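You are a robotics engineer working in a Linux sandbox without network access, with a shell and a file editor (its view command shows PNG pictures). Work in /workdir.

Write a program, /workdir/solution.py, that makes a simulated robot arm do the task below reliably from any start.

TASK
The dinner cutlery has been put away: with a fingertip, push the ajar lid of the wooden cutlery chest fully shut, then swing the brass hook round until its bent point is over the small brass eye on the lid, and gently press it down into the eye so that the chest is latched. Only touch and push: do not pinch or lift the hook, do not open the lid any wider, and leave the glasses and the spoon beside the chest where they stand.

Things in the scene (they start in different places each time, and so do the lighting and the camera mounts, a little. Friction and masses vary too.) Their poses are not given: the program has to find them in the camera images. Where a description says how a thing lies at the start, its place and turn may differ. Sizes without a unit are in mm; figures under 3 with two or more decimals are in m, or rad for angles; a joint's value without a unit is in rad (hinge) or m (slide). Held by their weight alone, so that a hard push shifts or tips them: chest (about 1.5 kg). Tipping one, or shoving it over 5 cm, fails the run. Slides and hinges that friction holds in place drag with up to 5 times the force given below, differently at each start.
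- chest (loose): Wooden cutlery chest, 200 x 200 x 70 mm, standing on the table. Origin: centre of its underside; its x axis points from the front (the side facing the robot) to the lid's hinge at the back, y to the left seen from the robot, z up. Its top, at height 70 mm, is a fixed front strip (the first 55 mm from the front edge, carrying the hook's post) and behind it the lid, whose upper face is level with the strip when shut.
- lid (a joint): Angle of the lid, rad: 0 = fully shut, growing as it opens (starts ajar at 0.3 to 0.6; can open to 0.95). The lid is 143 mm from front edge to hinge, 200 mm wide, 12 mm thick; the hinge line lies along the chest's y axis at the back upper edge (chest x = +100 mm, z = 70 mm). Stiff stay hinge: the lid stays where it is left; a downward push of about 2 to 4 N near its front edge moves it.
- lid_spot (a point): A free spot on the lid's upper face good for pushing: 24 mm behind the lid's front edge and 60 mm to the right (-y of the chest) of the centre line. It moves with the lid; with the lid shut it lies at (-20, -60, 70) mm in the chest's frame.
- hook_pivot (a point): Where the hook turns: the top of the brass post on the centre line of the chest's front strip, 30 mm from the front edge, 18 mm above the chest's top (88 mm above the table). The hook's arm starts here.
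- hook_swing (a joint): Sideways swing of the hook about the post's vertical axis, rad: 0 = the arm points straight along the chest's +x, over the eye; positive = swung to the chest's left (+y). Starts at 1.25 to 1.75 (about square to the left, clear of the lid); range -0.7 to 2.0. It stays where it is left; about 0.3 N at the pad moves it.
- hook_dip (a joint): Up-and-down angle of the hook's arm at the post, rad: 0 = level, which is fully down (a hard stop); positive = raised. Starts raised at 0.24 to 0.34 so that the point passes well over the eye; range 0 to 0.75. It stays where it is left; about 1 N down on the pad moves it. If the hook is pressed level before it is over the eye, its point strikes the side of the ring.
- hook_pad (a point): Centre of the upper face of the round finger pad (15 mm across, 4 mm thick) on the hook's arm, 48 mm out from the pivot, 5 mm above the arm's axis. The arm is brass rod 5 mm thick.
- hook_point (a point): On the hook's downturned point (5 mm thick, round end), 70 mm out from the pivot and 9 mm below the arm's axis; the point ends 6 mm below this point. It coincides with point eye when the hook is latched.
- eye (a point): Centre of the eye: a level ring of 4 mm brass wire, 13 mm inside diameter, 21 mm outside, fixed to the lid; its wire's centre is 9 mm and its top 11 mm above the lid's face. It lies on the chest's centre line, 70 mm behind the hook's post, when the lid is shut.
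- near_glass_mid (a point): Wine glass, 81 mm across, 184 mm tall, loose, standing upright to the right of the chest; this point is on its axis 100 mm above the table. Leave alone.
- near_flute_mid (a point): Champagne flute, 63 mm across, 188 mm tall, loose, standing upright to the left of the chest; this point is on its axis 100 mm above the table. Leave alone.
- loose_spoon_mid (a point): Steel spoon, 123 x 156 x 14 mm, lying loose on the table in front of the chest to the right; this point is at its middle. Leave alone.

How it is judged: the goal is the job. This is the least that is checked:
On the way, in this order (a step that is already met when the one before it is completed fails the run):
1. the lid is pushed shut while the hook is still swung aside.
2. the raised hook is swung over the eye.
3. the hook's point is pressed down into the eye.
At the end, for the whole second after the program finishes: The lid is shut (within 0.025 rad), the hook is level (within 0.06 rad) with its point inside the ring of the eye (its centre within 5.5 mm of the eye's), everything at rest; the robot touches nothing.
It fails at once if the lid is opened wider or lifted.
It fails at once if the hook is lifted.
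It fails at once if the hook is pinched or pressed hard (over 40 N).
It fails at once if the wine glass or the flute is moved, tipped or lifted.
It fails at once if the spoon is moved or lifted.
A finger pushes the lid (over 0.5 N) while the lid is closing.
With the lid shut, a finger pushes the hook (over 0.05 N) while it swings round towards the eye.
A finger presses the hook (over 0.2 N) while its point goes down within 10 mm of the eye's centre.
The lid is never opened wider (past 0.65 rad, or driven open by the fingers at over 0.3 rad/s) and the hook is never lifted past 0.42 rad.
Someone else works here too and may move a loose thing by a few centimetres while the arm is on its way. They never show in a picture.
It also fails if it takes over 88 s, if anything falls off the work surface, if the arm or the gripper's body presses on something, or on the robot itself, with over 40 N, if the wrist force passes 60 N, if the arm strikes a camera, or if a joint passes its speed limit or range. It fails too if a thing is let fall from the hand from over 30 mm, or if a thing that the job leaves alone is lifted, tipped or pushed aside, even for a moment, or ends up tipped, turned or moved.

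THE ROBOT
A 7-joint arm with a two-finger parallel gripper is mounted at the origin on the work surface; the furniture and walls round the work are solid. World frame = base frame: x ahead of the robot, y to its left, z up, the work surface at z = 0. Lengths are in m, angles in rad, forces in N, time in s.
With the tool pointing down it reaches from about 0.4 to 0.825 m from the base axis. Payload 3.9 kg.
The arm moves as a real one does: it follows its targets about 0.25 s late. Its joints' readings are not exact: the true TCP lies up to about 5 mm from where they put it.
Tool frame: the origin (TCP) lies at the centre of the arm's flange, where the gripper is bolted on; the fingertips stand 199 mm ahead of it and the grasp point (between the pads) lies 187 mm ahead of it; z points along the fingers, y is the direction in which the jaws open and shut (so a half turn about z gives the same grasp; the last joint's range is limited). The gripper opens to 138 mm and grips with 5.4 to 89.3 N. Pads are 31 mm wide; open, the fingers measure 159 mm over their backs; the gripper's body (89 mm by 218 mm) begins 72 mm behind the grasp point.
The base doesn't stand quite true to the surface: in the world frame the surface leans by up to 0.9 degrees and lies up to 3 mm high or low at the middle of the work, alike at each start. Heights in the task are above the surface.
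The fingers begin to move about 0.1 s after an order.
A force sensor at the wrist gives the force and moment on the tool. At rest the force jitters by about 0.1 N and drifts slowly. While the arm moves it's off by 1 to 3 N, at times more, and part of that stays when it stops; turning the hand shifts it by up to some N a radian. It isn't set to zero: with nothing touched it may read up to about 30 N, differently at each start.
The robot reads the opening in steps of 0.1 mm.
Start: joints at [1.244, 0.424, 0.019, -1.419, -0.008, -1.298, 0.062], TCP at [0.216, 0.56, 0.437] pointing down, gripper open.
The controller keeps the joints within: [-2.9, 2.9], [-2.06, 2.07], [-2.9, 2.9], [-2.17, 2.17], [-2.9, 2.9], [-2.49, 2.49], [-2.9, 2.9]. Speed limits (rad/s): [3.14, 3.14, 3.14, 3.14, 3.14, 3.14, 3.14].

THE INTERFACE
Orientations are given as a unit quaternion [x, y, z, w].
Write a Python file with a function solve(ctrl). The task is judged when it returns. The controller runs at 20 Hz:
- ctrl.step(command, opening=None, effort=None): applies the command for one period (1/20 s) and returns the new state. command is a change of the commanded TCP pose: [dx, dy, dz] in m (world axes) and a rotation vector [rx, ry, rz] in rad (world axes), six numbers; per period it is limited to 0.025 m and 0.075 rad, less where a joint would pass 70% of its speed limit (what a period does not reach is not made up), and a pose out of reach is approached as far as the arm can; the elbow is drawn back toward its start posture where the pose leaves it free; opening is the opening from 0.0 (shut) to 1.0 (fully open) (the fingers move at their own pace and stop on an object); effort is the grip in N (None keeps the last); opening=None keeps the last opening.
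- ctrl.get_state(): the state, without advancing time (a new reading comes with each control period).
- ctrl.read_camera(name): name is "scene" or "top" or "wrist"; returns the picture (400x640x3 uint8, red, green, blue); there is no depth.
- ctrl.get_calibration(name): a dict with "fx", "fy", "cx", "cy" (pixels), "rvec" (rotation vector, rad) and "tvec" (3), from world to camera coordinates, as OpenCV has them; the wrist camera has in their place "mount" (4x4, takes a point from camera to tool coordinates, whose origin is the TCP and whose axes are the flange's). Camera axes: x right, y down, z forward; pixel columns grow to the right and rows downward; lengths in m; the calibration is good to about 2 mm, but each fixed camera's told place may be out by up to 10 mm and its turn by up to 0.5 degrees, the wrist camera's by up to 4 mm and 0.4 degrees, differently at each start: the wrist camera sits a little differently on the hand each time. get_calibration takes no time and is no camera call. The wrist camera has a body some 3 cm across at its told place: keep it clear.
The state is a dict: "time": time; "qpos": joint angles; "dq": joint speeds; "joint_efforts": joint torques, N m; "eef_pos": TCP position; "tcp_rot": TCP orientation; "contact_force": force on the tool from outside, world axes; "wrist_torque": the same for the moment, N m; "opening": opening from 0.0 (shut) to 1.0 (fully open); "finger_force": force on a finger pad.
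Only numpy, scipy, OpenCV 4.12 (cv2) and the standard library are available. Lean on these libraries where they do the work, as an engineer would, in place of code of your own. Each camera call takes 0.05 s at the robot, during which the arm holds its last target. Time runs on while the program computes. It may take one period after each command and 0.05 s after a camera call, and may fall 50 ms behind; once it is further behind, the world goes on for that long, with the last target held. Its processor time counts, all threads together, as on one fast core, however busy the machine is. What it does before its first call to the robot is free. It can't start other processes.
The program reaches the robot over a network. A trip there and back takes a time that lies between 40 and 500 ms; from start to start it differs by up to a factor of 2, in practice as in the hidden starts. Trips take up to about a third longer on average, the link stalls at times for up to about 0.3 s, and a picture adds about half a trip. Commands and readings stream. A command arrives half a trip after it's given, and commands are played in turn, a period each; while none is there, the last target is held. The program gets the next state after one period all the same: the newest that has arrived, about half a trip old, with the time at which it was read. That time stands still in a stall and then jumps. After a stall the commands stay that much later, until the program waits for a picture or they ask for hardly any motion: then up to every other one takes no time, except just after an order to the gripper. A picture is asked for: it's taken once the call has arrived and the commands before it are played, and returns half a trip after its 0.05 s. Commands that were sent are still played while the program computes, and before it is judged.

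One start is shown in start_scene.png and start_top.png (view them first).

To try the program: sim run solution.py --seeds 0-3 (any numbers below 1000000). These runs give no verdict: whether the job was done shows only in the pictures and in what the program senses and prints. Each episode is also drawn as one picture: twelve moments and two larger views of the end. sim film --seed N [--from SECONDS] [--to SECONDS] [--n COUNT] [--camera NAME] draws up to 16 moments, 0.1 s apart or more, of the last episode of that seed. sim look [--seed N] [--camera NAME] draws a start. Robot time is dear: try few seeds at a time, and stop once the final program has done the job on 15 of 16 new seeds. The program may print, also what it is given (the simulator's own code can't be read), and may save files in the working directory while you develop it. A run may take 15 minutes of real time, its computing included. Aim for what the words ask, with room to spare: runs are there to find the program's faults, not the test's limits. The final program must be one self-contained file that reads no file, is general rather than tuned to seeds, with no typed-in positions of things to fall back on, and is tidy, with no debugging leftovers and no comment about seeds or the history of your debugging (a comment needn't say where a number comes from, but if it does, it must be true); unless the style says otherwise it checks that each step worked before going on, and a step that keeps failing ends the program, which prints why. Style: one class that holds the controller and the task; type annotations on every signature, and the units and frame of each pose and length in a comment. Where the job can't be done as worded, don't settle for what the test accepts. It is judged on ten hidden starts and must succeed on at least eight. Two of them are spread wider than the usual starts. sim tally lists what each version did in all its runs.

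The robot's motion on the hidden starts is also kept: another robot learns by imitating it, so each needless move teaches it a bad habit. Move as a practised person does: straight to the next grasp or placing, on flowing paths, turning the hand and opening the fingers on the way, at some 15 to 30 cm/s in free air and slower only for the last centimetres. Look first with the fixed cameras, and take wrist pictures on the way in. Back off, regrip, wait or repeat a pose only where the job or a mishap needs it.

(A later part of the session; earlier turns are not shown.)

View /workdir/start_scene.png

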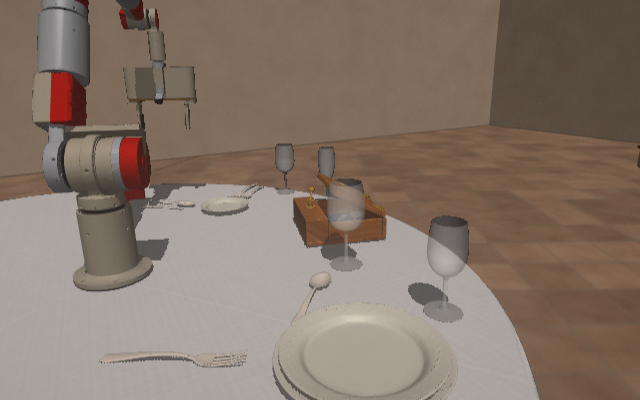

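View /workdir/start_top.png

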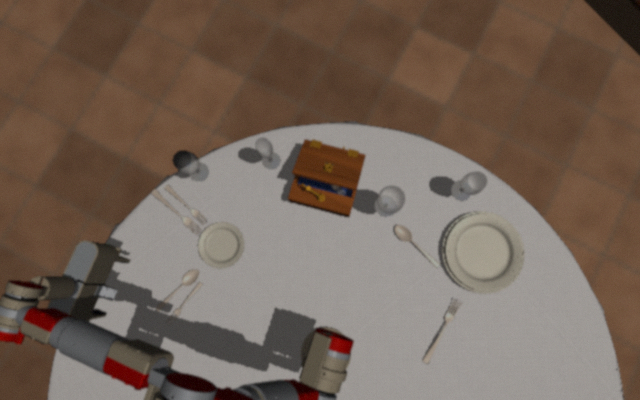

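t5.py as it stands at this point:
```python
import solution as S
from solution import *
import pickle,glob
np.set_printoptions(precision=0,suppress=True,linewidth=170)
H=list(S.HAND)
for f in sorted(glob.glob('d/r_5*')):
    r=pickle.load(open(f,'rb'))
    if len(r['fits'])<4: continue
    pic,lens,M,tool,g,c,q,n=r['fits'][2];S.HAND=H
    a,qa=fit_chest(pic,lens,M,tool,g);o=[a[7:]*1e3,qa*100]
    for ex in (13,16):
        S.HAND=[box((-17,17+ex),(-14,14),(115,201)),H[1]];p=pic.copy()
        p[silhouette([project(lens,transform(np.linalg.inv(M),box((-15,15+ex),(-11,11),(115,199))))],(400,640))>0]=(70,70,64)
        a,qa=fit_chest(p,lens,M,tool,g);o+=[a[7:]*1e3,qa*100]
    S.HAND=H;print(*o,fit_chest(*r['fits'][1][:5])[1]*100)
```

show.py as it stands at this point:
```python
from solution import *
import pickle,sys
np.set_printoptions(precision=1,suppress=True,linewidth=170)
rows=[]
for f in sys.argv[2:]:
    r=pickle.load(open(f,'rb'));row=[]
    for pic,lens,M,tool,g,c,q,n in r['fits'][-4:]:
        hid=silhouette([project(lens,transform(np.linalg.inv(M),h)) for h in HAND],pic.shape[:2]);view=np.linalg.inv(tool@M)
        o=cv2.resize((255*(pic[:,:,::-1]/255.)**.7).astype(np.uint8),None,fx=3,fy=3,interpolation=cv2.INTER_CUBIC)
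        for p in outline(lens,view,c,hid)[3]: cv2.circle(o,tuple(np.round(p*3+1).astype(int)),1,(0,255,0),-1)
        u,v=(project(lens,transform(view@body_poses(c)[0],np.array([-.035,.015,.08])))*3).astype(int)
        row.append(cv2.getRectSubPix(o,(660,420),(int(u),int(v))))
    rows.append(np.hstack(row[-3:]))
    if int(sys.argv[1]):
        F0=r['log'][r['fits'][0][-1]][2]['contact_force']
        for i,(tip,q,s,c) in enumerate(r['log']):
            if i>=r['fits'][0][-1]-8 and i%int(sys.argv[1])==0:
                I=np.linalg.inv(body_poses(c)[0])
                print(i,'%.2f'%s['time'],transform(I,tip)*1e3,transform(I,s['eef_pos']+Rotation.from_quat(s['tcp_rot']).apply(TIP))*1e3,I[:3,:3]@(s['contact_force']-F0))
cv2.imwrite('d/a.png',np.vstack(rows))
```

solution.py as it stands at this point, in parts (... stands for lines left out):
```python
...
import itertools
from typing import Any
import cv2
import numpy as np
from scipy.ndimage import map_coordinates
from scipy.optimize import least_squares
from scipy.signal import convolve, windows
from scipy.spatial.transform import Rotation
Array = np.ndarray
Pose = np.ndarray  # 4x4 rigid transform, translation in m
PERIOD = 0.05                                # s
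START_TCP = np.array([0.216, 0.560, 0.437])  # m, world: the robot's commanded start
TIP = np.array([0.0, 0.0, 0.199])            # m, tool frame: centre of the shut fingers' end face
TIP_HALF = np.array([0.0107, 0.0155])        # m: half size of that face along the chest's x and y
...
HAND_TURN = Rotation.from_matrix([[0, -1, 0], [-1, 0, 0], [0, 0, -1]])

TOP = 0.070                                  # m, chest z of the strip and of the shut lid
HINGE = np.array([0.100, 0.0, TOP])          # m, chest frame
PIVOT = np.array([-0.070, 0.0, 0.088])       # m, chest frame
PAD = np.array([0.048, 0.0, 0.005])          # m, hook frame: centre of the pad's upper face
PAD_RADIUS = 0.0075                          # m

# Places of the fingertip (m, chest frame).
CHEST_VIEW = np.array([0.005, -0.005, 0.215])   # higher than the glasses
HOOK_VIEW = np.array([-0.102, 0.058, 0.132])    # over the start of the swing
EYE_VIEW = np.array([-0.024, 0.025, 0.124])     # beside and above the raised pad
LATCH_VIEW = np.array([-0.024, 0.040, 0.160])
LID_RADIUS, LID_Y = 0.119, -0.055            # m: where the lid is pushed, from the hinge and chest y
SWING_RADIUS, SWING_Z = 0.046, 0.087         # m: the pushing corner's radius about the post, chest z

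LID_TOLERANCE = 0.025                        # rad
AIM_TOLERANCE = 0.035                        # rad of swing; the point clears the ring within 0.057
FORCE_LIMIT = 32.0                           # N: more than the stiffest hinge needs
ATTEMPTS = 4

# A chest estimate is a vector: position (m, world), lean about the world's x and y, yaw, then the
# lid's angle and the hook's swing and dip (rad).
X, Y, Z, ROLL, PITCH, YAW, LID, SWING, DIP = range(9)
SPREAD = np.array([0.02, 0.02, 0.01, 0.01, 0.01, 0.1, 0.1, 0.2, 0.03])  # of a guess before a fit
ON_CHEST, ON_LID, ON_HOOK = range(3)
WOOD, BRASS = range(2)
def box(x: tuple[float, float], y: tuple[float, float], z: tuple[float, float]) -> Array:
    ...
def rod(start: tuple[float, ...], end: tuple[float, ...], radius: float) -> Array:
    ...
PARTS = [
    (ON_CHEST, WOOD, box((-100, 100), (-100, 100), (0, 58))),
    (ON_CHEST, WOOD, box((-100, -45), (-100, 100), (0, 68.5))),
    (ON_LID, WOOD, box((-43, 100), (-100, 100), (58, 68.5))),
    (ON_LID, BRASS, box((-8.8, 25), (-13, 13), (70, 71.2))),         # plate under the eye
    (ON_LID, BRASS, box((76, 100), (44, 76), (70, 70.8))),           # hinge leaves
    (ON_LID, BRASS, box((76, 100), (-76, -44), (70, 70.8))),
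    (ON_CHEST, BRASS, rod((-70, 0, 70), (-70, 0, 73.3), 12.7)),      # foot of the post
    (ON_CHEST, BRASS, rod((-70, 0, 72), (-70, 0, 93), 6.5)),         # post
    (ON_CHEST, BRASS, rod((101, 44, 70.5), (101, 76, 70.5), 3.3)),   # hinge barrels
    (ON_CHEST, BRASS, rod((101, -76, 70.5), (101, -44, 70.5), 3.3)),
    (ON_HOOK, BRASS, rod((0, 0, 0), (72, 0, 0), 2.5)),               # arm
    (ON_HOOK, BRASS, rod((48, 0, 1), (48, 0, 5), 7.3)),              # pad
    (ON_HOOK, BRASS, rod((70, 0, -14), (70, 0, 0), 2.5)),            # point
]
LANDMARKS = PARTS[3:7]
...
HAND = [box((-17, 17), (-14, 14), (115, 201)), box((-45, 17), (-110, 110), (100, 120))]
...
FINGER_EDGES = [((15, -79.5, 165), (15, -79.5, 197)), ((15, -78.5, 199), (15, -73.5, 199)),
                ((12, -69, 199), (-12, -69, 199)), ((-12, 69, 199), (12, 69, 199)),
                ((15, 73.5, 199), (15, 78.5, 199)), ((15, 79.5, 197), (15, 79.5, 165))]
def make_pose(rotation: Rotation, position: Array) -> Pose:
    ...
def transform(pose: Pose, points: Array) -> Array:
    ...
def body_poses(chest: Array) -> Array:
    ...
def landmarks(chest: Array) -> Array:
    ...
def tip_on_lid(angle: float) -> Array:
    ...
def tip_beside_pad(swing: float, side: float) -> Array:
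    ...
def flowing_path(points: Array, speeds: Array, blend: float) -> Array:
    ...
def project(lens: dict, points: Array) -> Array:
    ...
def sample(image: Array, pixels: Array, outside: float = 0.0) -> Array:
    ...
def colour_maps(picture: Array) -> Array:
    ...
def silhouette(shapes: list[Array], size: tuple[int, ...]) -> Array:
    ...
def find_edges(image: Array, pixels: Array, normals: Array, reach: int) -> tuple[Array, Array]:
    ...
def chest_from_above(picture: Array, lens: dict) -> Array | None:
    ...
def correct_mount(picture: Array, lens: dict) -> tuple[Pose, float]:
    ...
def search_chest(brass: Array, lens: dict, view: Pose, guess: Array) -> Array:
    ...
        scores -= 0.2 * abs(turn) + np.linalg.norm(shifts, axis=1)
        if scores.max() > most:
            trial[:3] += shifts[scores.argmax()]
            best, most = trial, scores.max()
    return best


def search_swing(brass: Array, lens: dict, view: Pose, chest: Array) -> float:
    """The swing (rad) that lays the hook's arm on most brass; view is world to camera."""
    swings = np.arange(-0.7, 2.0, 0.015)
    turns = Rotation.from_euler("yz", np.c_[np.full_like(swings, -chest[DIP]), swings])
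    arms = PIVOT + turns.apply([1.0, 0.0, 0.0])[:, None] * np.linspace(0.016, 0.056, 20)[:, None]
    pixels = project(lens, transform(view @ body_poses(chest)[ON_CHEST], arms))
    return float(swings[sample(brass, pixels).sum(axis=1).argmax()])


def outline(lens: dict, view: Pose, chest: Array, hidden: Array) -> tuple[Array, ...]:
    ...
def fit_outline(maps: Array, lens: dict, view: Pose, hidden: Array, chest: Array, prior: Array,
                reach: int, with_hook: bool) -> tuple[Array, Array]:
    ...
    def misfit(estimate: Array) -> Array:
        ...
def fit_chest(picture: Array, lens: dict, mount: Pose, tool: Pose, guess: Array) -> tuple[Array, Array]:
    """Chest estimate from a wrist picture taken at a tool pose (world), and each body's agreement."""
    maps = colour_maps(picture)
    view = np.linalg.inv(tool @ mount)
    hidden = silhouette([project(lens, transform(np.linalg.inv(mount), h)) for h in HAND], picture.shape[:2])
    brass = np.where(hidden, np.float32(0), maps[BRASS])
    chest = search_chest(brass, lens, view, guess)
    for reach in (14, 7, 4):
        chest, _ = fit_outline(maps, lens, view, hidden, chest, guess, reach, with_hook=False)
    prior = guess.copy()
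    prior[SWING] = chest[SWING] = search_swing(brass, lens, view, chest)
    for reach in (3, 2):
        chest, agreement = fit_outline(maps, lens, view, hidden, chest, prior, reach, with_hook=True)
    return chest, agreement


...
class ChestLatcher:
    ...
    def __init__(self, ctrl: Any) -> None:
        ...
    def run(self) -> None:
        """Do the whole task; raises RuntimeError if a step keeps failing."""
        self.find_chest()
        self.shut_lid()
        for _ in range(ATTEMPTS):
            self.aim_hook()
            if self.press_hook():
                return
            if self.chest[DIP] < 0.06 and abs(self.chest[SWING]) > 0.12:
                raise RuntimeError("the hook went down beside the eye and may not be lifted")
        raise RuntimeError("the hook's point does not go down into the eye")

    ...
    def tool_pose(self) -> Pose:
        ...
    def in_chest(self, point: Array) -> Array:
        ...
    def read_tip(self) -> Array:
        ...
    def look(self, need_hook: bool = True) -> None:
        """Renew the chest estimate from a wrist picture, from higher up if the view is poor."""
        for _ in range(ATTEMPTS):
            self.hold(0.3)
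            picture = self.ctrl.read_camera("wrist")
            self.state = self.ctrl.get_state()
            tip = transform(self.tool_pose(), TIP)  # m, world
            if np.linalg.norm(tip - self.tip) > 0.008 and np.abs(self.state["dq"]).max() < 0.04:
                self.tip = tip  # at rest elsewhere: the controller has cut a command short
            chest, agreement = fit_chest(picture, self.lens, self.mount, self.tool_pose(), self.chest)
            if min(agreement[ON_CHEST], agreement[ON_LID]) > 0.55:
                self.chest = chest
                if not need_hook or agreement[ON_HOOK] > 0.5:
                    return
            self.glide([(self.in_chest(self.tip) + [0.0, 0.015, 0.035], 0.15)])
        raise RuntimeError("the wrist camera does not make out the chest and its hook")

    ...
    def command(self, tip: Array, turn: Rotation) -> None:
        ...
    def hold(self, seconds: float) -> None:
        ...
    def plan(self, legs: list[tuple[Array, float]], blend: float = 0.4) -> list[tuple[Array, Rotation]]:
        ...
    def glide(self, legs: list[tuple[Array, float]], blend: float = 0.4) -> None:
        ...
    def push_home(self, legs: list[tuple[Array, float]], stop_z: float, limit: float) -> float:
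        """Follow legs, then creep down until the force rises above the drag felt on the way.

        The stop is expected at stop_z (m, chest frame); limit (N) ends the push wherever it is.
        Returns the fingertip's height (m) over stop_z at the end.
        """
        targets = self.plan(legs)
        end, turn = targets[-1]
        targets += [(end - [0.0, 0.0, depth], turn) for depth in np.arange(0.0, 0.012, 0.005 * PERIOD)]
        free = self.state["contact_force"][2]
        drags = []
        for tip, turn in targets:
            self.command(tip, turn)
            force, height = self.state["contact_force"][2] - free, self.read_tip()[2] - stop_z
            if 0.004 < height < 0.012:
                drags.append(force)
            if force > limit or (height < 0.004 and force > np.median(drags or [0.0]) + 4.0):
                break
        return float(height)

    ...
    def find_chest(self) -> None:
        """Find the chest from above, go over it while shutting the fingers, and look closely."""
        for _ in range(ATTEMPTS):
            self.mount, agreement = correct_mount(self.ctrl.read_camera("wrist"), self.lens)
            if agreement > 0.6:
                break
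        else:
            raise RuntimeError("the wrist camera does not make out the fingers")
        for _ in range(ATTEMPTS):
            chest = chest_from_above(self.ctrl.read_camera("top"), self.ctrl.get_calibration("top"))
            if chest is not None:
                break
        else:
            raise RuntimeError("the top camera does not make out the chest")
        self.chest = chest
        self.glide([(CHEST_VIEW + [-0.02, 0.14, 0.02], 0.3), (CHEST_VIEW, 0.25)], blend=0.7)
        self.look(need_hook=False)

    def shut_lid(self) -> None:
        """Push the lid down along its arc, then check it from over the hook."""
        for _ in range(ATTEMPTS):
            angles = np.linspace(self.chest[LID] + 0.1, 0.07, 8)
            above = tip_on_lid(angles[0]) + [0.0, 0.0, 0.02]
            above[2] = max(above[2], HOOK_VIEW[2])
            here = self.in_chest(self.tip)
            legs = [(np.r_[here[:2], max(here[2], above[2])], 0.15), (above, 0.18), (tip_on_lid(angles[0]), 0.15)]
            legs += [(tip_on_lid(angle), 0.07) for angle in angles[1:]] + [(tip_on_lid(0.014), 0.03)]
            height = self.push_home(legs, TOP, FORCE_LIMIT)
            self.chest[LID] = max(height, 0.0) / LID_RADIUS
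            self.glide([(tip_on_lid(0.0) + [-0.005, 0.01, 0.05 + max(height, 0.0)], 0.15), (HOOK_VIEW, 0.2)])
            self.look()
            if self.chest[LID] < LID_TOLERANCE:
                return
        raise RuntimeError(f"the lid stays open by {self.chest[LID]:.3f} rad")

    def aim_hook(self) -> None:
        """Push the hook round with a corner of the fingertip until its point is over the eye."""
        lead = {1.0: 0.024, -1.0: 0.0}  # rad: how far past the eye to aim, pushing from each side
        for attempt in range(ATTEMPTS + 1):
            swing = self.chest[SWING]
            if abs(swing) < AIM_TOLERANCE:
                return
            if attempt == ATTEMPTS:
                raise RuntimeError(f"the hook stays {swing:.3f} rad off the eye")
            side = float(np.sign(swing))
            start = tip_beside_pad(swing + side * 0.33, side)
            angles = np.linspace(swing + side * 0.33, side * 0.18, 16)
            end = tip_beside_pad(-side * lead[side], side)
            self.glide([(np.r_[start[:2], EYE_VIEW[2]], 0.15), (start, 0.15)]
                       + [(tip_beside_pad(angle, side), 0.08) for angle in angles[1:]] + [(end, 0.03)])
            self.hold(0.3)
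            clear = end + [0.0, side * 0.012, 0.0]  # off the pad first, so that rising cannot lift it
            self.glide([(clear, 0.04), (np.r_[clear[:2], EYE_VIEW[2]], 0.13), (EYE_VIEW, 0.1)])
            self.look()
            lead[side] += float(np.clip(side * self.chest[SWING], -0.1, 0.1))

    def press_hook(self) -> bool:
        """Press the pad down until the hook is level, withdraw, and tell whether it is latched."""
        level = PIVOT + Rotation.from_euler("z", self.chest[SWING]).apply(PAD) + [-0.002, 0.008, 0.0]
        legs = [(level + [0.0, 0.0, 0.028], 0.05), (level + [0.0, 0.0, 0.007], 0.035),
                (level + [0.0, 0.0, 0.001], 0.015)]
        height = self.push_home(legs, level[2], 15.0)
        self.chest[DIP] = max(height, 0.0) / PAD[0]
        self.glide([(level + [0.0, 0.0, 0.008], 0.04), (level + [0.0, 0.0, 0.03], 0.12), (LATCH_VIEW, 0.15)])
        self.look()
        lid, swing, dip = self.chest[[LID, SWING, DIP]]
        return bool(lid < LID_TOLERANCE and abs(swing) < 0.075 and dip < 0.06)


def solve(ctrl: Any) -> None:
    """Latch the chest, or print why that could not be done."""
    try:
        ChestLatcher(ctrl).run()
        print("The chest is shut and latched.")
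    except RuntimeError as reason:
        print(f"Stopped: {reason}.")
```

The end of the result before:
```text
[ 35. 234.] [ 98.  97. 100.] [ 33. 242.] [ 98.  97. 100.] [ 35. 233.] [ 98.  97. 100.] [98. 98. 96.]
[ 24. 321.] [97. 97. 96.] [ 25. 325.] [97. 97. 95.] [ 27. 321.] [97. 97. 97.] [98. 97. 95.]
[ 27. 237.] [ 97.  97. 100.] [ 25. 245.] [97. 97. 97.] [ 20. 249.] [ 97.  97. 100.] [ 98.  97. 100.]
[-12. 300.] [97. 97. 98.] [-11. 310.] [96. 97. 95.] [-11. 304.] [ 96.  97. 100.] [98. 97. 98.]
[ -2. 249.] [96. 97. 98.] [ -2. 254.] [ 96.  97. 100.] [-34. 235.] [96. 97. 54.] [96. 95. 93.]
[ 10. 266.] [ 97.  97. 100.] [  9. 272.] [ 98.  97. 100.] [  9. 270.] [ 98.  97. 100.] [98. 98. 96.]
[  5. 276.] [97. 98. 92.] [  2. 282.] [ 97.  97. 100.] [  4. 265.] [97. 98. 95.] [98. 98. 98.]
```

```bash
cd /workdir; python3 - <<'E'
s=open('solution.py').read()
def rep(a,b):
    global s
    assert s.count(a)==1,a
    s=s.replace(a,b)
rep('''def search_swing(brass: Array, lens: dict, view: Pose, chest: Array) -> float:
    """The swing (rad) that lays the hook's arm on most brass; view is world to camera."""''','''def search_swing(brass: Array, lens: dict, view: Pose, hidden: Array, chest: Array) -> float:
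    """The swing (rad) that lays what shows of the hook's arm on brass; view is world to camera."""''')
rep('''    return float(swings[sample(brass, pixels).sum(axis=1).argmax()])''','''    shown = np.maximum((1 - sample(hidden, pixels, 1)).sum(axis=1), 8)
    return float(swings[(sample(brass, pixels).sum(axis=1) / shown).argmax()])''')
rep("search_swing(brass, lens, view, chest)\n    for reach in (3, 2)","search_swing(brass, lens, view, hidden, chest)\n    for reach in (5, 3, 2)")
rep("EYE_VIEW = np.array([-0.024, 0.025, 0.124])     # beside and above the raised pad","EYE_VIEW = np.array([-0.024, 0.013, 0.125])     # over the raised pad, leaving half of it in sight")
rep("1.0: 0.024,","1.0: 0.022,")
rep("(EYE_VIEW, 0.1)","(EYE_VIEW, 0.08)")
a=s.index("        level = PIVOT + Rot");b=s.index("        height = self.push_home(legs, level")
s=s[:a]+'''        level = np.r_[EYE_VIEW[:2], PIVOT[2] + PAD[2]]  # m, chest frame: the fingertip on the level pad
        here = self.in_chest(self.tip)
        if np.linalg.norm(here[:2] - level[:2]) < 0.0035:
            level[:2] = here[:2]  # after a sideways move the arm wavers, which would drag the hook
        legs = [(np.r_[level[:2], EYE_VIEW[2]], 0.05), (level + [0.0, 0.0, 0.007], 0.04),
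                (level + [0.0, 0.0, 0.001], 0.015)]
'''+s[b:]
open('solution.py','w').write(s)
E
python3 t5.py; cat solution.py devtail.py > dev.py; sim run dev.py --seeds 79,2,3,4
```

```text
[ 35. 234.] [ 98.  97. 100.] [ 33. 241.] [ 98.  97. 100.] [ 36. 235.] [ 98.  97. 100.] [98. 98. 98.]
[ 24. 320.] [97. 97. 96.] [ 24. 325.] [97. 97. 95.] [ 29. 323.] [96. 97. 97.] [98. 97. 95.]
[ 27. 237.] [ 97.  97. 100.] [ 23. 247.] [ 97.  97. 100.] [ 22. 247.] [ 97.  97. 100.] [ 98.  97. 100.]
[-12. 300.] [97. 97. 98.] [ -9. 307.] [97. 97. 90.] [ -9. 310.] [97. 97. 91.] [98. 97. 98.]
[ -3. 252.] [ 96.  97. 100.] [ -3. 255.] [ 96.  97. 100.] [  3. 233.] [ 96.  97. 100.] [96. 95. 93.]
[ 11. 264.] [ 97.  97. 100.] [  8. 278.] [97. 97. 97.] [ 10. 266.] [ 97.  97. 100.] [98. 98. 96.]
[  5. 276.] [97. 98. 92.] [  7. 281.] [97. 98. 97.] [  4. 265.] [97. 98. 95.] [98. 98. 98.]
seed 79: ran (18.12 s, 0.34 s of it while the program computed)
  peaks (forces smoothed over 0.04 s; joint_speed as a share of its limit): {'wrist_N': 21.68, 'joint_speed': 0.22}
  printed:
    mount [ 3.5  2.8 -0.3] 1.0
    top [ 566.  -22. -340.]
    t=4.3 [ 579.1  -21.8    0.4    1.1  -15.4 -325.4  331.1 1315.1  274.5] [96. 97. 97.] cpu 0.10
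      push height 0.8
    t=8.6 [ 578.   -21.7    0.1    3.2  -15.  -325.6   -2.  1307.1  255.9] [98. 97. 96.] cpu 0.09
    t=12.8 [ 579.4  -19.6    0.5    5.1  -17.9 -322.2    3.4    6.5  274.7] [94. 97. 95.] cpu 0.17
      push height 0.0
    t=16.8 [ 578.9  -22.9    0.5    4.8  -16.5 -327.3   -2.6  -13.9   -2. ] [ 99.  97. 100.] cpu 0.15
    The chest is shut and latched.
    d/r_5782904573.pkl
seed 2: ran (19.06 s, 0.27 s of it while the program computed)
  peaks (forces smoothed over 0.04 s; joint_speed as a share of its limit): {'wrist_N': 25.79, 'joint_speed': 0.19}
  printed:
    mount [3.7 1.2 0.5] 1.0
    top [ 558.  -70. -280.]
    t=4.4 [ 552.2  -65.6    0.9    2.7  -10.3 -283.8  485.7 1611.6  269.1] [97. 98. 93.] cpu 0.11
      push height -0.2
    t=9.6 [ 551.2  -65.2   -0.5    4.    -8.6 -285.    -2.1 1611.8  243.9] [98. 97. 96.] cpu 0.18
    t=13.8 [ 552.8  -62.5   -0.2    6.1  -11.9 -279.2    5.     2.9  247.7] [98. 97. 95.] cpu 0.12
      push height 0.3
    t=17.7 [ 551.4  -67.6    0.5    4.7   -9.7 -288.7   -4.   -13.3   -0.2] [100.  96. 100.] cpu 0.07
    The chest is shut and latched.
    d/r_5791187936.pkl
seed 3: ran (17.83 s, 0.4 s of it while the program computed)
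  peaks (forces smoothed over 0.04 s; joint_speed as a share of its limit): {'wrist_N': 26.23, 'joint_speed': 0.17}
  printed:
    mount [0.6 1.8 3.2] 1.0
    top [526. -70.  80.]
    t=4.2 [ 529.2  -61.    -1.6    3.4  -13.9   62.7  329.4 1471.3  275.6] [95. 98. 98.] cpu 0.16
      push height 2.0
    t=8.6 [ 527.5  -60.8   -0.1    5.4  -15.5   60.6   -3.1 1464.4  270.4] [97. 96. 94.] cpu 0.14
    t=12.7 [528.3 -59.1  -1.    8.6 -16.1  64.7   1.8  -4.3 275.8] [94. 97. 95.] cpu 0.14
      push height 0.8
    t=16.5 [527.9 -59.8   1.1   7.1 -16.   60.8  -3.7   2.3  12.3] [ 99.  98. 100.] cpu 0.16
    The chest is shut and latched.
    d/r_5789422322.pkl
seed 4: ran (18.89 s, 0.31 s of it while the program computed)
  peaks (forces smoothed over 0.04 s; joint_speed as a share of its limit): {'wrist_N': 25.46, 'joint_speed': 0.19}
  printed:
    mount [ 0.1  1.7 -1.7] 1.0
    top [ 582.  -94. -280.]
    t=4.8 [ 599.1  -92.     0.4    3.5  -13.  -284.4  487.1 1447.9  280.4] [97. 98. 97.] cpu 0.14
      push height 0.8
    t=9.4 [ 599.1  -91.3    0.     4.1  -12.3 -284.8   -2.  1430.6  276.6] [98. 98. 98.] cpu 0.16
    t=13.5 [ 599.8  -89.    -0.1    6.7  -14.1 -280.4    3.1   19.2  304.9] [95. 98. 95.] cpu 0.12
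      push height 0.4
    t=17.5 [ 599.3  -92.2    0.5    5.8  -13.3 -285.8   -1.7   11.8    3. ] [100.  97. 100.] cpu 0.09
    The chest is shut and latched.
    d/r_5791347410.pkl
seed 2 drawn, picture: /workdir/pics/film_18_2.png
seed 3 drawn, picture: /workdir/pics/film_18_3.png
seed 4 drawn, picture: /workdir/pics/film_18_4.png
seed 79 drawn, picture: /workdir/pics/film_18_79.png
4 run
```

```bash
cd /workdir; cat > t6.py <<'E'
from solution import *
import pickle,glob
np.set_printoptions(precision=2,suppress=True,linewidth=170)
RR=[pickle.load(open(f,'rb')) for f in sorted(glob.glob('d/r_5*'))];RR=[r for r in RR if len(r['fits'])>3]
for fr in (0,.1,.2,.3,.4,.5):
    E=[]
    for r in RR:
        P=[]
        for pic,lens,M,tool,g,c,q,n in r['fits']:
            s=r['log'][n-1][2];R1=Rotation.from_matrix(tool[:3,:3]);R0=Rotation.from_quat(s['tcp_rot'])
            T=make_pose(Rotation.from_rotvec((R0*R1.inv()).as_rotvec()*fr)*R1,tool[:3,3]*(1-fr)+fr*s['eef_pos'])
            P.append(transform(T@np.linalg.inv(tool)@body_poses(c)[0],np.array([-.03,0,.08])))
        P=np.array(P);E+=list(P-P.mean(0))
    print(fr,np.std(E,0)*1e3,np.abs(E).max(0)*1e3)
E
python3 t6.py; python3 show.py 2 d/r_5791187936.pkl | tail -60
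```

```text
0 [0.6  0.81 0.51] [1.57 2.4  1.49]
0.1 [0.42 0.93 0.41] [0.9  2.63 1.01]
0.2 [0.54 1.24 0.52] [1.99 2.87 1.43]
0.3 [0.84 1.62 0.76] [3.39 3.93 2.04]
0.4 [1.2  2.05 1.04] [4.8  5.32 2.66]
0.5 [1.57 2.49 1.33] [6.2  6.85 3.28]
198 11.27 [-36.3  28.9  87. ] [-49.7  49.   87.1] [-0.7  1.  -0.7]
200 11.36 [-35.5  25.7  87. ] [-44.8  44.   87.2] [-0.6 -0.  -1.3]
202 11.45 [-34.9  23.4  87. ] [-40.9  38.7  87.2] [-0.4  0.4 -0.1]
204 11.57 [-34.6  22.2  87. ] [-37.6  32.6  87.2] [-0.2  0.3 -1. ]
206 11.66 [-34.5  22.   87. ] [-36.2  28.9  87.2] [-0.2  0.5 -0.9]
208 11.76 [-34.5  22.   87. ] [-35.3  25.8  87.2] [ 0.1  0.9 -0.3]
210 11.86 [-34.5  22.   87. ] [-34.7  23.8  87.2] [-0.1  0.3 -0.5]
212 11.96 [-34.5  22.   87. ] [-34.5  22.7  87.2] [-0.4  0.4 -0. ]
214 12.06 [-34.5  22.   87. ] [-34.4  22.2  87.2] [-0.3  0.3 -0.3]
216 12.16 [-34.5  22.8  87. ] [-34.4  22.   87.1] [-0.4  0.5 -0.3]
218 12.25 [-34.5  25.3  87. ] [-34.4  21.9  87.1] [-0.2  0.4 -0.2]
220 12.35 [-34.5  28.9  87.2] [-34.4  21.9  87.1] [-0.1  0.3  0. ]
222 12.47 [-34.5  32.1  89.8] [-34.3  22.   87. ] [ 0.1 -0.5 -0.5]
224 12.57 [-34.5  33.7  97.7] [-34.3  22.5  87. ] [ 0.3 -0.6 -0.8]
226 12.65 [-34.5  33.8 109.5] [-34.3  23.7  87.2] [-0.7 -1.  -0.2]
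228 12.75 [-33.6  32.2 119.5] [-32.9  26.2  88.3] [ 0.4 -0.3 -0.4]
230 12.85 [-31.3  27.6 124.2] [-32.6  29.3  90.9] [-0.   0.6 -1. ]
232 12.96 [-28.1  21.1 125. ] [-33.6  31.8 100.2] [ 0.4 -0.6 -0.6]
234 13.06 [-25.4  15.8 125. ] [-33.2  34.  110.3] [ 0.3 -0.5 -0. ]
236 13.16 [-24.2  13.4 125. ] [-31.9  32.4 117.7] [ 0.6 -0.1  0.1]
238 13.27 [-24.  13. 125.] [-29.4  26.6 121.9] [-0.4  1.1 -0.3]
240 13.36 [-24.  13. 125.] [-27.2  21.3 123.5] [ 0.1 -0.3 -1.1]
242 13.46 [-24.  13. 125.] [-25.2  16.2 124.7] [ 0.  -0.8 -0.1]
244 13.56 [-24.  13. 125.] [-23.8  11.7 125.3] [-0.2 -0.3 -0.4]
246 13.96 [-24.4  10.5 124.5] [-24.1  11.7 125.3] [ 0.  -0.2 -0.5]
248 14.07 [-24.4  10.5 123.1] [-24.5  13.3 125.3] [ 0.   0.2 -0.7]
250 14.17 [-24.4  10.5 120.1] [-24.4  12.8 125.3] [ 0.2 -0.3 -0.5]
252 14.26 [-24.4  10.5 116.2] [-24.3  12.4 125.3] [-0.2 -0.1 -0.7]
254 14.34 [-24.4  10.5 112.2] [-24.1  11.9 125.3] [-0.3 -0.1 -0.8]
256 14.45 [-24.4  10.5 108.2] [-22.1  11.8 125.2] [-0.4 -0.5 -0. ]
258 14.56 [-24.4  10.5 104.3] [-19.6  11.9 122.6] [ 0.2  0.1 -0.6]
260 14.66 [-24.4  10.5 101. ] [-21.   11.2 117.6] [-0.2  0.4  0. ]
262 14.75 [-24.4  10.5  98.7] [-22.   10.8 112.9] [ 0.  -0.4 -0.3]
264 14.86 [-24.4  10.5  97.1] [-22.9  10.4 108. ] [-0.3 -0.4 -0.6]
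266 14.97 [-24.4  10.5  95.6] [-22.2  10.4 105. ] [ 0.2 -0.8  3.9]
268 15.07 [-24.4  10.5  94.5] [-21.6  10.4 102.2] [ 1.8 -0.   3.8]
270 15.16 [-24.4  10.5  94.1] [-21.3  10.3 100.2] [ 3.  -0.   3.8]
272 15.26 [-24.4  10.5  94. ] [-21.1  10.3  98.4] [4.4 0.2 3.7]
274 15.36 [-24.4  10.5  93.8] [-22.7  10.   96.5] [3.5 0.4 3.7]
276 15.46 [-24.4  10.5  93.3] [-23.2  10.   95.3] [ 3.9 -0.   3.8]
278 15.56 [-24.4  10.5  92.8] [-23.5   9.9  94.7] [3.5 0.  3.9]
280 15.65 [-24.4  10.5  92.3] [-23.5   9.9  94.4] [4.  0.2 3.8]
282 15.75 [-24.4  10.5  91.8] [-23.6   9.9  94. ] [3.9 0.1 3.9]
284 15.87 [-24.4  10.5  91.3] [-23.5   9.9  93.6] [3.7 0.4 5.3]
286 15.96 [-24.4  10.5  90.8] [-23.5   9.9  93.4] [3.6 0.2 7. ]
288 16.05 [-24.4  10.5  90.6] [-23.5   9.9  93.2] [3.  0.1 8.5]
290 16.16 [-24.4  10.5  91.4] [-23.5   9.9  92.9] [ 2.5  0.1 10.1]
292 16.27 [-24.4  10.5  93.8] [-23.4   9.9  92.7] [ 2.5  0.  11.7]
294 16.34 [-24.4  10.5  98. ] [-23.4   9.9  92.7] [ 2.2  0.1 12.2]
296 16.47 [-24.4  10.5 104.7] [-23.4   9.9  92.7] [ 2.2  0.2 12.2]
298 16.56 [-24.4  11.3 114.7] [-23.4   9.9  92.7] [ 2.8  0.3 11.9]
300 16.64 [-24.3  15.1 126.4] [-23.6   9.8  92.8] [5.7 0.9 9.9]
302 16.75 [-24.2  22.7 138.1] [-29.4   8.6  93.8] [ 1.1 -0.8  1.5]
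304 16.79 [-24.1  31.4 149.2] [-33.2   7.9  95.1] [-1.1 -1.1 -2.8]
306 16.96 [-24.   37.5 156.8] [-27.1   9.8 113.7] [ 2.6  0.7 -1.8]
308 17.04 [-24.   39.8 159.7] [-24.6  11.6 124.2] [ 0.2 -2.2  0.6]
310 17.16 [-24.  40. 160.] [-24.7  18.9 133.6] [-1.6 -0.9 -0.3]
312 17.26 [-24.  40. 160.] [-24.1  25.3 142.2] [ 0.  -0.2 -0.7]
314 17.36 [-24.  40. 160.] [-23.8  32.3 150.2] [-0.4  0.5 -0.3]
316 17.45 [-24.  40. 160.] [-24.2  38.2 155. ] [ 0.2 -0.  -1.4]
```

```bash
cd /workdir; python3 - <<'E'
s=open('solution.py').read()
def rep(a,b):
    global s
    assert s.count(a)==1,a
    s=s.replace(a,b)
rep("[-0.024, 0.013, 0.125])     # over the raised pad, leaving half of it in sight","[-0.032, 0.013, 0.125])     # one finger over the raised pad, half of which shows")
rep("LATCH_VIEW = np.array([-0.024, 0.040, 0.160])","LATCH_VIEW = np.array([-0.032, 0.030, 0.160])   # withdrawn, with the whole latch in sight")
rep("< 0.0035:","< 0.005:")
open('solution.py','w').write(s)
t=open('devtail.py').read()
# A: chest moved 4 cm before the first wrist look, and the first sweep overshoots
a=s.replace("        self.chest = chest\n        self.glide([(CHEST","        self.chest = chest+np.array([.03,.035,0,0,0,.15,0,0,0])\n        self.glide([(CHEST").replace("1.0: 0.022,","1.0: 0.17,")
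open('devA.py','w').write(a+t)
# B: chest moved 3 cm after the first look, and the point is pressed on to the ring
b=s.replace("        self.look(need_hook=False)\n","        self.look(need_hook=False)\n        self.chest[:2]+=[-.02,.022]\n").replace("1.0: 0.022,","1.0: (0.022 if hasattr(self,'z') else -0.1),").replace("if abs(swing) < AIM_TOLERANCE:","if abs(swing) < (AIM_TOLERANCE if hasattr(self,'z') else .2):\n                self.z=1")
open('devB.py','w').write(b+t)
E
sim run devA.py --seeds 5; sim run devB.py --seeds 6
```

```text
seed 5: ran (22.32 s, 0.52 s of it while the program computed)
  peaks (forces smoothed over 0.04 s; joint_speed as a share of its limit): {'wrist_N': 24.28, 'joint_speed': 0.27}
  printed:
    mount [-2.1  0.9 -0.4] 1.0
    top [ 534.  114. -160.]
    t=4.0 [ 536.2  121.1    0.2    3.3   -9.7 -147.4  313.3 1445.3  281.2] [80. 99. 97.] cpu 0.10
      push height 0.9
    t=8.8 [ 535.2  120.3   -0.     0.2   -9.1 -149.    -0.9 1437.7  256.6] [98. 98. 96.] cpu 0.15
    t=13.1 [ 536.6  122.3    0.4    5.4  -12.9 -146.1    2.2 -160.4  268.5] [ 96.  98. 100.] cpu 0.14
    t=17.1 [ 537.3  119.1   -0.     4.2  -11.2 -153.4    3.1   16.5  273.1] [95. 98. 98.] cpu 0.15
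      push height 0.5
    t=20.9 [ 536.9  120.7    0.5    3.1  -13.5 -148.3    7.7    2.     0.1] [ 99.  97. 100.] cpu 0.13
    The chest is shut and latched.
    d/r_5899596397.pkl
seed 5 drawn, picture: /workdir/pics/film_19_5.png
1 run
seed 6: ran (36.18 s, 0.53 s of it while the program computed)
  peaks (forces smoothed over 0.04 s; joint_speed as a share of its limit): {'wrist_N': 24.38, 'joint_speed': 0.2}
  printed:
    mount [1.  0.6 4.3] 1.0
    top [ 542. -134. -100.]
    t=4.7 [ 545.5 -129.2   -1.6    3.9  -12.2  -80.6  599.4 1575.8  271.4] [98. 96. 95.] cpu 0.11
      push height 2.0
    t=9.4 [ 544.8 -129.    -1.     6.   -16.4  -84.    -0.4 1563.4  284. ] [93. 95. 97.] cpu 0.07
    t=13.7 [ 545.6 -126.5   -0.4    8.3  -14.7  -77.2    1.3  121.2  283.2] [96. 97. 95.] cpu 0.11
      push height 5.8
    t=16.9 [ 544.8 -129.3    0.3    6.5  -16.1  -83.3    0.9  114.8  105. ] [99. 97. 97.] cpu 0.12
    t=20.6 [ 545.2 -127.5   -0.3    9.8  -14.9  -78.5   -1.6   35.5  108.5] [ 96.  97. 100.] cpu 0.07
    t=23.9 [ 544.7 -129.7   -0.2    9.3  -14.9  -82.1   -1.3   36.2  114.1] [94. 97. 98.] cpu 0.08
    t=27.3 [ 544.8 -129.3   -0.3    8.7  -15.2  -81.5    1.4  -55.4  108.6] [ 95.  97. 100.] cpu 0.09
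    t=31.2 [ 544.5 -128.9   -0.6    8.5  -14.6  -82.1    0.3   17.5  101.2] [ 96.  97. 100.] cpu 0.12
      push height 0.8
    t=34.8 [ 544.4 -130.2   -0.1    6.7  -14.8  -84.5   -1.9   20.4    6.9] [ 99.  97. 100.] cpu 0.08
    The chest is shut and latched.
    d/r_5976125557.pkl
seed 6 drawn, picture: /workdir/pics/film_20_6.png
1 run
```

```bash
cd /workdir; python3 - <<'E'
s=open('solution.py').read()
def rep(a,b):
    global s
    assert s.count(a)==1,a
    s=s.replace(a,b)
rep("if abs(swing) < AIM_TOLERANCE:","if abs(swing) < np.interp(attempt, [1, ATTEMPTS], [AIM_TOLERANCE, RING_PLAY]):")
rep("AIM_TOLERANCE = 0.035                        # rad of swing; the point clears the ring within 0.057\n",
"DIP_TOLERANCE = 0.05                         # rad\nAIM_TOLERANCE = 0.038                        # rad of swing that is good enough at the first try\nRING_PLAY = 0.057                            # rad of swing within which the point clears the ring\n")
rep("abs(swing) < 0.075 and dip < 0.06","abs(swing) < RING_PLAY + 0.015 and dip < DIP_TOLERANCE")
rep("self.chest[DIP] < 0.06 and abs(self.chest[SWING]) > 0.12","self.chest[DIP] < DIP_TOLERANCE and abs(self.chest[SWING]) > 2 * RING_PLAY")
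rep('''        ChestLatcher(ctrl).run()
        print("The chest is shut and latched.")
''','''        latcher = ChestLatcher(ctrl)
        latcher.run()
        print("Latched: lid {:.3f}, swing {:.3f}, dip {:.3f} rad.".format(*latcher.chest[[LID, SWING, DIP]]))
''')
rep("FORCE_LIMIT = 32.0                           # N: more than the stiffest hinge needs\n","LID_FORCE, HOOK_FORCE = 32.0, 15.0           # N: a push ends here at the latest\n")
rep("TOP, FORCE_LIMIT)","TOP, LID_FORCE)");rep("level[2], 15.0)","level[2], HOOK_FORCE)")
rep("# Places of the fingertip (m, chest frame).","# Places of the fingertip for the wrist pictures (m, chest frame).")
rep("LID_RADIUS, LID_Y =","\nLID_RADIUS, LID_Y =")
rep('''            above = tip_on_lid(angles[0]) + [0.0, 0.0, 0.02]
''','''            above = tip_on_lid(angles[0]) + [0.0, 0.0, 0.02]  # m, chest frame, as are all the legs
''')
rep("            start = tip_beside_pad(swing + side * 0.33, side)\n            angles = np.linspace(swing + side * 0.33, side * 0.18, 16)\n            end = tip_beside_pad(-side * lead[side], side)\n",
"            angles = np.linspace(swing + side * 0.33, side * 0.18, 16)  # rad: comes down behind the pad\n            start, end = tip_beside_pad(angles[0], side), tip_beside_pad(-side * lead[side], side)  # m, chest frame\n")
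rep("        here = self.in_chest(self.tip)\n        if np","        here = self.in_chest(self.tip)                  # m, chest frame\n        if np")
rep("        free = self.state[\"contact_force\"][2]\n        drags = []\n","        free = self.state[\"contact_force\"][2]  # N, world z, with nothing touched\n        drags = []                             # N, felt shortly before the stop\n")
rep("        self.glide([(CHEST_VIEW + [-0.02, 0.14, 0.02], 0.3), (CHEST_VIEW, 0.25)], blend=0.7)","        entry = CHEST_VIEW + [-0.02, 0.14, 0.02]  # m, chest frame: still well above the flute\n        self.glide([(entry, 0.3), (CHEST_VIEW, 0.25)], blend=0.7)")
open('solution.py','w').write(s)
E
sed -n '1,60p;/^class/,$p' solution.py; awk 'length>120' solution.py
```

```text
"""Shut the cutlery chest's lid and latch its hook, pushing with the shut fingers.

The top camera finds the chest roughly. From then on a model of the chest is fitted to wrist
pictures, which gives its pose and the angles of lid and hook. Both downward pushes end by feel.

Frames: world (robot base), tool (flange) and chest (centre of its underside, x to the hinge,
y left, z up). The lid's frame equals the chest's when shut. The hook's frame lies at its pivot,
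with x along its arm. Lengths are in m and angles in rad unless marked mm or px.
"""
import itertools
from typing import Any

import cv2
import numpy as np
from scipy.ndimage import map_coordinates
from scipy.optimize import least_squares
from scipy.signal import convolve, windows
from scipy.spatial.transform import Rotation

Array = np.ndarray
Pose = np.ndarray  # 4x4 rigid transform, translation in m

PERIOD = 0.05                                # s
START_TCP = np.array([0.216, 0.560, 0.437])  # m, world: the robot's commanded start
TIP = np.array([0.0, 0.0, 0.199])            # m, tool frame: centre of the shut fingers' end face
TIP_HALF = np.array([0.0107, 0.0155])        # m: half size of that face along the chest's x and y
# The hand works with its long side along the chest's x, which keeps it clear of the glasses, and
# with its camera to the right, from where the fingers do not hide the hook (tool to chest frame).
HAND_TURN = Rotation.from_matrix([[0, -1, 0], [-1, 0, 0], [0, 0, -1]])

TOP = 0.070                                  # m, chest z of the strip and of the shut lid
HINGE = np.array([0.100, 0.0, TOP])          # m, chest frame
PIVOT = np.array([-0.070, 0.0, 0.088])       # m, chest frame
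PAD = np.array([0.048, 0.0, 0.005])          # m, hook frame: centre of the pad's upper face
PAD_RADIUS = 0.0075                          # m

# Places of the fingertip for the wrist pictures (m, chest frame).
CHEST_VIEW = np.array([0.005, -0.005, 0.215])   # higher than the glasses
HOOK_VIEW = np.array([-0.102, 0.058, 0.132])    # over the start of the swing
EYE_VIEW = np.array([-0.032, 0.013, 0.125])     # one finger over the raised pad, half of which shows
LATCH_VIEW = np.array([-0.032, 0.030, 0.160])   # withdrawn, with the whole latch in sight

LID_RADIUS, LID_Y = 0.119, -0.055            # m: where the lid is pushed, from the hinge and chest y
SWING_RADIUS, SWING_Z = 0.046, 0.087         # m: the pushing corner's radius about the post, chest z

LID_TOLERANCE = 0.025                        # rad
DIP_TOLERANCE = 0.05                         # rad
AIM_TOLERANCE = 0.038                        # rad of swing that is good enough at the first try
RING_PLAY = 0.057                            # rad of swing within which the point clears the ring
LID_FORCE, HOOK_FORCE = 32.0, 15.0           # N: a push ends here at the latest
ATTEMPTS = 4

# A chest estimate is a vector: position (m, world), lean about the world's x and y, yaw, then the
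# lid's angle and the hook's swing and dip (rad).
X, Y, Z, ROLL, PITCH, YAW, LID, SWING, DIP = range(9)
SPREAD = np.array([0.02, 0.02, 0.01, 0.01, 0.01, 0.1, 0.1, 0.2, 0.03])  # of a guess before a fit
ON_CHEST, ON_LID, ON_HOOK = range(3)
WOOD, BRASS = range(2)


class ChestLatcher:
    """The controller, what is known of the chest, and the steps of the task."""

    def __init__(self, ctrl: Any) -> None:
        self.ctrl = ctrl
        self.state = ctrl.get_state()
        self.lens = ctrl.get_calibration("wrist")
        self.mount = self.lens["mount"]  # camera to tool
        self.chest = np.zeros(9)         # chest estimate
        # The commanded tool orientation and fingertip (m, world). The arm has sagged a little at
        # its first reading, so these start from the stated pose, pointing straight down.
        seen = Rotation.from_quat(self.state["tcp_rot"])
        self.turn = Rotation.align_vectors([0, 0, -1], seen.apply([0, 0, 1]))[0] * seen
        self.tip = START_TCP + self.turn.apply(TIP)

    def run(self) -> None:
        """Do the whole task; raises RuntimeError if a step keeps failing."""
        self.find_chest()
        self.shut_lid()
        for _ in range(ATTEMPTS):
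            self.aim_hook()
            if self.press_hook():
                return
            if self.chest[DIP] < DIP_TOLERANCE and abs(self.chest[SWING]) > 2 * RING_PLAY:
                raise RuntimeError("the hook went down beside the eye and may not be lifted")
        raise RuntimeError("the hook's point does not go down into the eye")

    # Sensing

    def tool_pose(self) -> Pose:
        """The tool's pose (world) as last read."""
        return make_pose(Rotation.from_quat(self.state["tcp_rot"]), self.state["eef_pos"])

    def in_chest(self, point: Array) -> Array:
        """A world point in the chest's frame (m)."""
        return transform(np.linalg.inv(body_poses(self.chest)[ON_CHEST]), point)

    def read_tip(self) -> Array:
        """The fingertip (m, chest frame) as last read."""
        return self.in_chest(transform(self.tool_pose(), TIP))

    def look(self, need_hook: bool = True) -> None:
        """Renew the chest estimate from a wrist picture, from higher up if the view is poor."""
        for _ in range(ATTEMPTS):
            self.hold(0.3)
            picture = self.ctrl.read_camera("wrist")
            self.state = self.ctrl.get_state()
            tip = transform(self.tool_pose(), TIP)  # m, world
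            if np.linalg.norm(tip - self.tip) > 0.008 and np.abs(self.state["dq"]).max() < 0.04:
                self.tip = tip  # at rest elsewhere: the controller has cut a command short
            chest, agreement = fit_chest(picture, self.lens, self.mount, self.tool_pose(), self.chest)
            if min(agreement[ON_CHEST], agreement[ON_LID]) > 0.55:
                self.chest = chest
                if not need_hook or agreement[ON_HOOK] > 0.5:
                    return
            self.glide([(self.in_chest(self.tip) + [0.0, 0.015, 0.035], 0.15)])
        raise RuntimeError("the wrist camera does not make out the chest and its hook")

    # Moving

    def command(self, tip: Array, turn: Rotation) -> None:
        """Send one period's target for the fingertip (m, world) and the tool's orientation."""
        shift = (tip - turn.apply(TIP)) - (self.tip - self.turn.apply(TIP))
        self.state = self.ctrl.step(np.r_[shift, (turn * self.turn.inv()).as_rotvec()], opening=0.0, effort=20.0)
        self.tip, self.turn = tip, turn

    def hold(self, seconds: float) -> None:
        """Keep the target while the arm catches up with it."""
        for _ in range(round(seconds / PERIOD)):
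            self.command(self.tip, self.turn)

    def plan(self, legs: list[tuple[Array, float]], blend: float = 0.4) -> list[tuple[Array, Rotation]]:
        """World targets along legs of (fingertip in m, chest frame; speed in m/s), squaring the hand."""
        pose = body_poses(self.chest)[ON_CHEST]
        places, speeds = map(np.array, zip(*legs))
        path = flowing_path(np.vstack([self.tip, transform(pose, places)]), speeds, blend)
        swivel = (Rotation.from_euler("z", self.chest[YAW]) * HAND_TURN * self.turn.inv()).as_rotvec()
        if swivel[2] > np.pi / 2:  # the last joint has room for a large turn only clockwise
            swivel *= 1 - 2 * np.pi / np.linalg.norm(swivel)
        run = np.cumsum(np.linalg.norm(np.diff(path, axis=0, prepend=[self.tip]), axis=1)) + 1e-9
        return list(zip(path, Rotation.from_rotvec(np.outer(run / run[-1], swivel)) * self.turn))

    def glide(self, legs: list[tuple[Array, float]], blend: float = 0.4) -> None:
        """Move along legs of (fingertip in m, chest frame; speed in m/s)."""
        for tip, turn in self.plan(legs, blend):
            self.command(tip, turn)

    def push_home(self, legs: list[tuple[Array, float]], stop_z: float, limit: float) -> float:
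        """Follow legs, then creep down until the force rises above the drag felt on the way.

        The stop is expected at stop_z (m, chest frame); limit (N) ends the push wherever it is.
        Returns the fingertip's height (m) over stop_z at the end.
        """
        targets = self.plan(legs)
        end, turn = targets[-1]
        targets += [(end - [0.0, 0.0, depth], turn) for depth in np.arange(0.0, 0.012, 0.005 * PERIOD)]
        free = self.state["contact_force"][2]  # N, world z, with nothing touched
        drags = []                             # N, felt shortly before the stop
        for tip, turn in targets:
            self.command(tip, turn)
            force, height = self.state["contact_force"][2] - free, self.read_tip()[2] - stop_z
            if 0.004 < height < 0.012:
                drags.append(force)
            if force > limit or (height < 0.004 and force > np.median(drags or [0.0]) + 4.0):
                break
        return float(height)

    # Steps

    def find_chest(self) -> None:
        """Find the chest from above, go over it while shutting the fingers, and look closely."""
        for _ in range(ATTEMPTS):
            self.mount, agreement = correct_mount(self.ctrl.read_camera("wrist"), self.lens)
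            if agreement > 0.6:
                break
        else:
            raise RuntimeError("the wrist camera does not make out the fingers")
        for _ in range(ATTEMPTS):
            chest = chest_from_above(self.ctrl.read_camera("top"), self.ctrl.get_calibration("top"))
            if chest is not None:
                break
        else:
            raise RuntimeError("the top camera does not make out the chest")
        self.chest = chest
        entry = CHEST_VIEW + [-0.02, 0.14, 0.02]  # m, chest frame: still well above the flute
        self.glide([(entry, 0.3), (CHEST_VIEW, 0.25)], blend=0.7)
        self.look(need_hook=False)

    def shut_lid(self) -> None:
        """Push the lid down along its arc, then check it from over the hook."""
        for _ in range(ATTEMPTS):
            angles = np.linspace(self.chest[LID] + 0.1, 0.07, 8)
            above = tip_on_lid(angles[0]) + [0.0, 0.0, 0.02]  # m, chest frame, as are all the legs
            above[2] = max(above[2], HOOK_VIEW[2])
            here = self.in_chest(self.tip)
            legs = [(np.r_[here[:2], max(here[2], above[2])], 0.15), (above, 0.18), (tip_on_lid(angles[0]), 0.15)]
            legs += [(tip_on_lid(angle), 0.07) for angle in angles[1:]] + [(tip_on_lid(0.014), 0.03)]
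            height = self.push_home(legs, TOP, LID_FORCE)
            self.chest[LID] = max(height, 0.0) / LID_RADIUS
            self.glide([(tip_on_lid(0.0) + [-0.005, 0.01, 0.05 + max(height, 0.0)], 0.15), (HOOK_VIEW, 0.2)])
            self.look()
            if self.chest[LID] < LID_TOLERANCE:
                return
        raise RuntimeError(f"the lid stays open by {self.chest[LID]:.3f} rad")

    def aim_hook(self) -> None:
        """Push the hook round with a corner of the fingertip until its point is over the eye."""
        lead = {1.0: 0.022, -1.0: 0.0}  # rad: how far past the eye to aim, pushing from each side
        for attempt in range(ATTEMPTS + 1):
            swing = self.chest[SWING]
            if abs(swing) < np.interp(attempt, [1, ATTEMPTS], [AIM_TOLERANCE, RING_PLAY]):
                return
            if attempt == ATTEMPTS:
                raise RuntimeError(f"the hook stays {swing:.3f} rad off the eye")
            side = float(np.sign(swing))
            angles = np.linspace(swing + side * 0.33, side * 0.18, 16)  # rad: comes down behind the pad
            start, end = tip_beside_pad(angles[0], side), tip_beside_pad(-side * lead[side], side)  # m, chest frame
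            self.glide([(np.r_[start[:2], EYE_VIEW[2]], 0.15), (start, 0.15)]
                       + [(tip_beside_pad(angle, side), 0.08) for angle in angles[1:]] + [(end, 0.03)])
            self.hold(0.3)
            clear = end + [0.0, side * 0.012, 0.0]  # off the pad first, so that rising cannot lift it
            self.glide([(clear, 0.04), (np.r_[clear[:2], EYE_VIEW[2]], 0.13), (EYE_VIEW, 0.08)])
            self.look()
            lead[side] += float(np.clip(side * self.chest[SWING], -0.1, 0.1))

    def press_hook(self) -> bool:
        """Press the pad down until the hook is level, withdraw, and tell whether it is latched."""
        level = np.r_[EYE_VIEW[:2], PIVOT[2] + PAD[2]]  # m, chest frame: the fingertip on the level pad
        here = self.in_chest(self.tip)                  # m, chest frame
        if np.linalg.norm(here[:2] - level[:2]) < 0.005:
            level[:2] = here[:2]  # after a sideways move the arm wavers, which would drag the hook
        legs = [(np.r_[level[:2], EYE_VIEW[2]], 0.05), (level + [0.0, 0.0, 0.007], 0.04),
                (level + [0.0, 0.0, 0.001], 0.015)]
        height = self.push_home(legs, level[2], HOOK_FORCE)
        self.chest[DIP] = max(height, 0.0) / PAD[0]
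        self.glide([(level + [0.0, 0.0, 0.008], 0.04), (level + [0.0, 0.0, 0.03], 0.12), (LATCH_VIEW, 0.15)])
        self.look()
        lid, swing, dip = self.chest[[LID, SWING, DIP]]
        return bool(lid < LID_TOLERANCE and abs(swing) < RING_PLAY + 0.015 and dip < DIP_TOLERANCE)


def solve(ctrl: Any) -> None:
    """Latch the chest, or print why that could not be done."""
    try:
        latcher = ChestLatcher(ctrl)
        latcher.run()
        print("Latched: lid {:.3f}, swing {:.3f}, dip {:.3f} rad.".format(*latcher.chest[[LID, SWING, DIP]]))
    except RuntimeError as reason:
        print(f"Stopped: {reason}.")
```

```bash
cd /workdir; python3 - <<'E'
s=open('solution.py').read()
def rep(a,b):
    global s
    assert s.count(a)==1,a
    s=s.replace(a,b)
a=s.index("        pose = body_poses(self.chest)[ON_CHEST]\n        places");b=s.index("        run = np.cumsum(np.linalg.norm(np.diff(path")
s=s[:a]+'''        places, speeds = map(np.array, zip(*legs))
        points = np.vstack([self.tip, transform(body_poses(self.chest)[ON_CHEST], places)])  # m, world
        swivel = (Rotation.from_euler("z", self.chest[YAW]) * HAND_TURN * self.turn.inv()).as_rotvec()
        if swivel[2] > np.pi / 2:  # the last joint has room for a large turn only clockwise
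            swivel *= 1 - 2 * np.pi / np.linalg.norm(swivel)
        length = np.linalg.norm(np.diff(points, axis=0), axis=1).sum()  # m
        path = flowing_path(points, np.minimum(speeds, TURN_RATE * length / (np.linalg.norm(swivel) + 1e-9)), blend)
'''+s[b:]
rep("START_TCP =","TURN_RATE = 1.35                             # rad/s: the controller cuts commands off at 1.5\nSTART_TCP =")
open('solution.py','w').write(s)
E
sim run solution.py --seeds 1000-1007
```

```text
seed 1000: ran (18.6 s, 0.12 s of it while the program computed)
  peaks (forces smoothed over 0.04 s; joint_speed as a share of its limit): {'wrist_N': 20.28, 'joint_speed': 0.18}
  printed:
    Latched: lid -0.002, swing -0.005, dip 0.000 rad.
seed 1001: ran (18.5 s, 0.2 s of it while the program computed)
  peaks (forces smoothed over 0.04 s; joint_speed as a share of its limit): {'wrist_N': 29.35, 'joint_speed': 0.18}
  printed:
    Latched: lid -0.001, swing 0.012, dip 0.032 rad.
seed 1002: ran (19.1 s, 0.37 s of it while the program computed)
  peaks (forces smoothed over 0.04 s; joint_speed as a share of its limit): {'wrist_N': 27.19, 'joint_speed': 0.18}
  printed:
    Latched: lid -0.001, swing 0.004, dip 0.005 rad.
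seed 1003: ran (18.12 s, 0.32 s of it while the program computed)
  peaks (forces smoothed over 0.04 s; joint_speed as a share of its limit): {'wrist_N': 26.15, 'joint_speed': 0.17}
  printed:
    Latched: lid -0.002, swing -0.002, dip 0.014 rad.
seed 1004: ran (18.32 s, 0.05 s of it while the program computed)
  peaks (forces smoothed over 0.04 s; joint_speed as a share of its limit): {'wrist_N': 25.87, 'joint_speed': 0.18}
  printed:
    Latched: lid -0.002, swing 0.018, dip 0.003 rad.
seed 1005: ran (19.0 s, 0.37 s of it while the program computed)
  peaks (forces smoothed over 0.04 s; joint_speed as a share of its limit): {'wrist_N': 27.29, 'joint_speed': 0.17}
  printed:
    Latched: lid 0.000, swing 0.003, dip 0.001 rad.
seed 1006: ran (18.43 s, 0.23 s of it while the program computed)
  peaks (forces smoothed over 0.04 s; joint_speed as a share of its limit): {'wrist_N': 25.91, 'joint_speed': 0.21}
  printed:
    Latched: lid -0.001, swing -0.014, dip -0.007 rad.
seed 1007: ran (18.67 s, 0.15 s of it while the program computed)
  peaks (forces smoothed over 0.04 s; joint_speed as a share of its limit): {'wrist_N': 25.32, 'joint_speed': 0.21}
  printed:
    Latched: lid -0.002, swing -0.011, dip -0.001 rad.
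seed 1000 drawn, picture: /workdir/pics/film_28_1000.png
seed 1001 drawn, picture: /workdir/pics/film_28_1001.png
seed 1002 drawn, picture: /workdir/pics/film_28_1002.png
seed 1003 drawn, picture: /workdir/pics/film_28_1003.png
seed 1004 drawn, picture: /workdir/pics/film_28_1004.png
seed 1005 drawn, picture: /workdir/pics/film_28_1005.png
seed 1006 drawn, picture: /workdir/pics/film_28_1006.png
seed 1007 drawn, picture: /workdir/pics/film_28_1007.png
8 run
```

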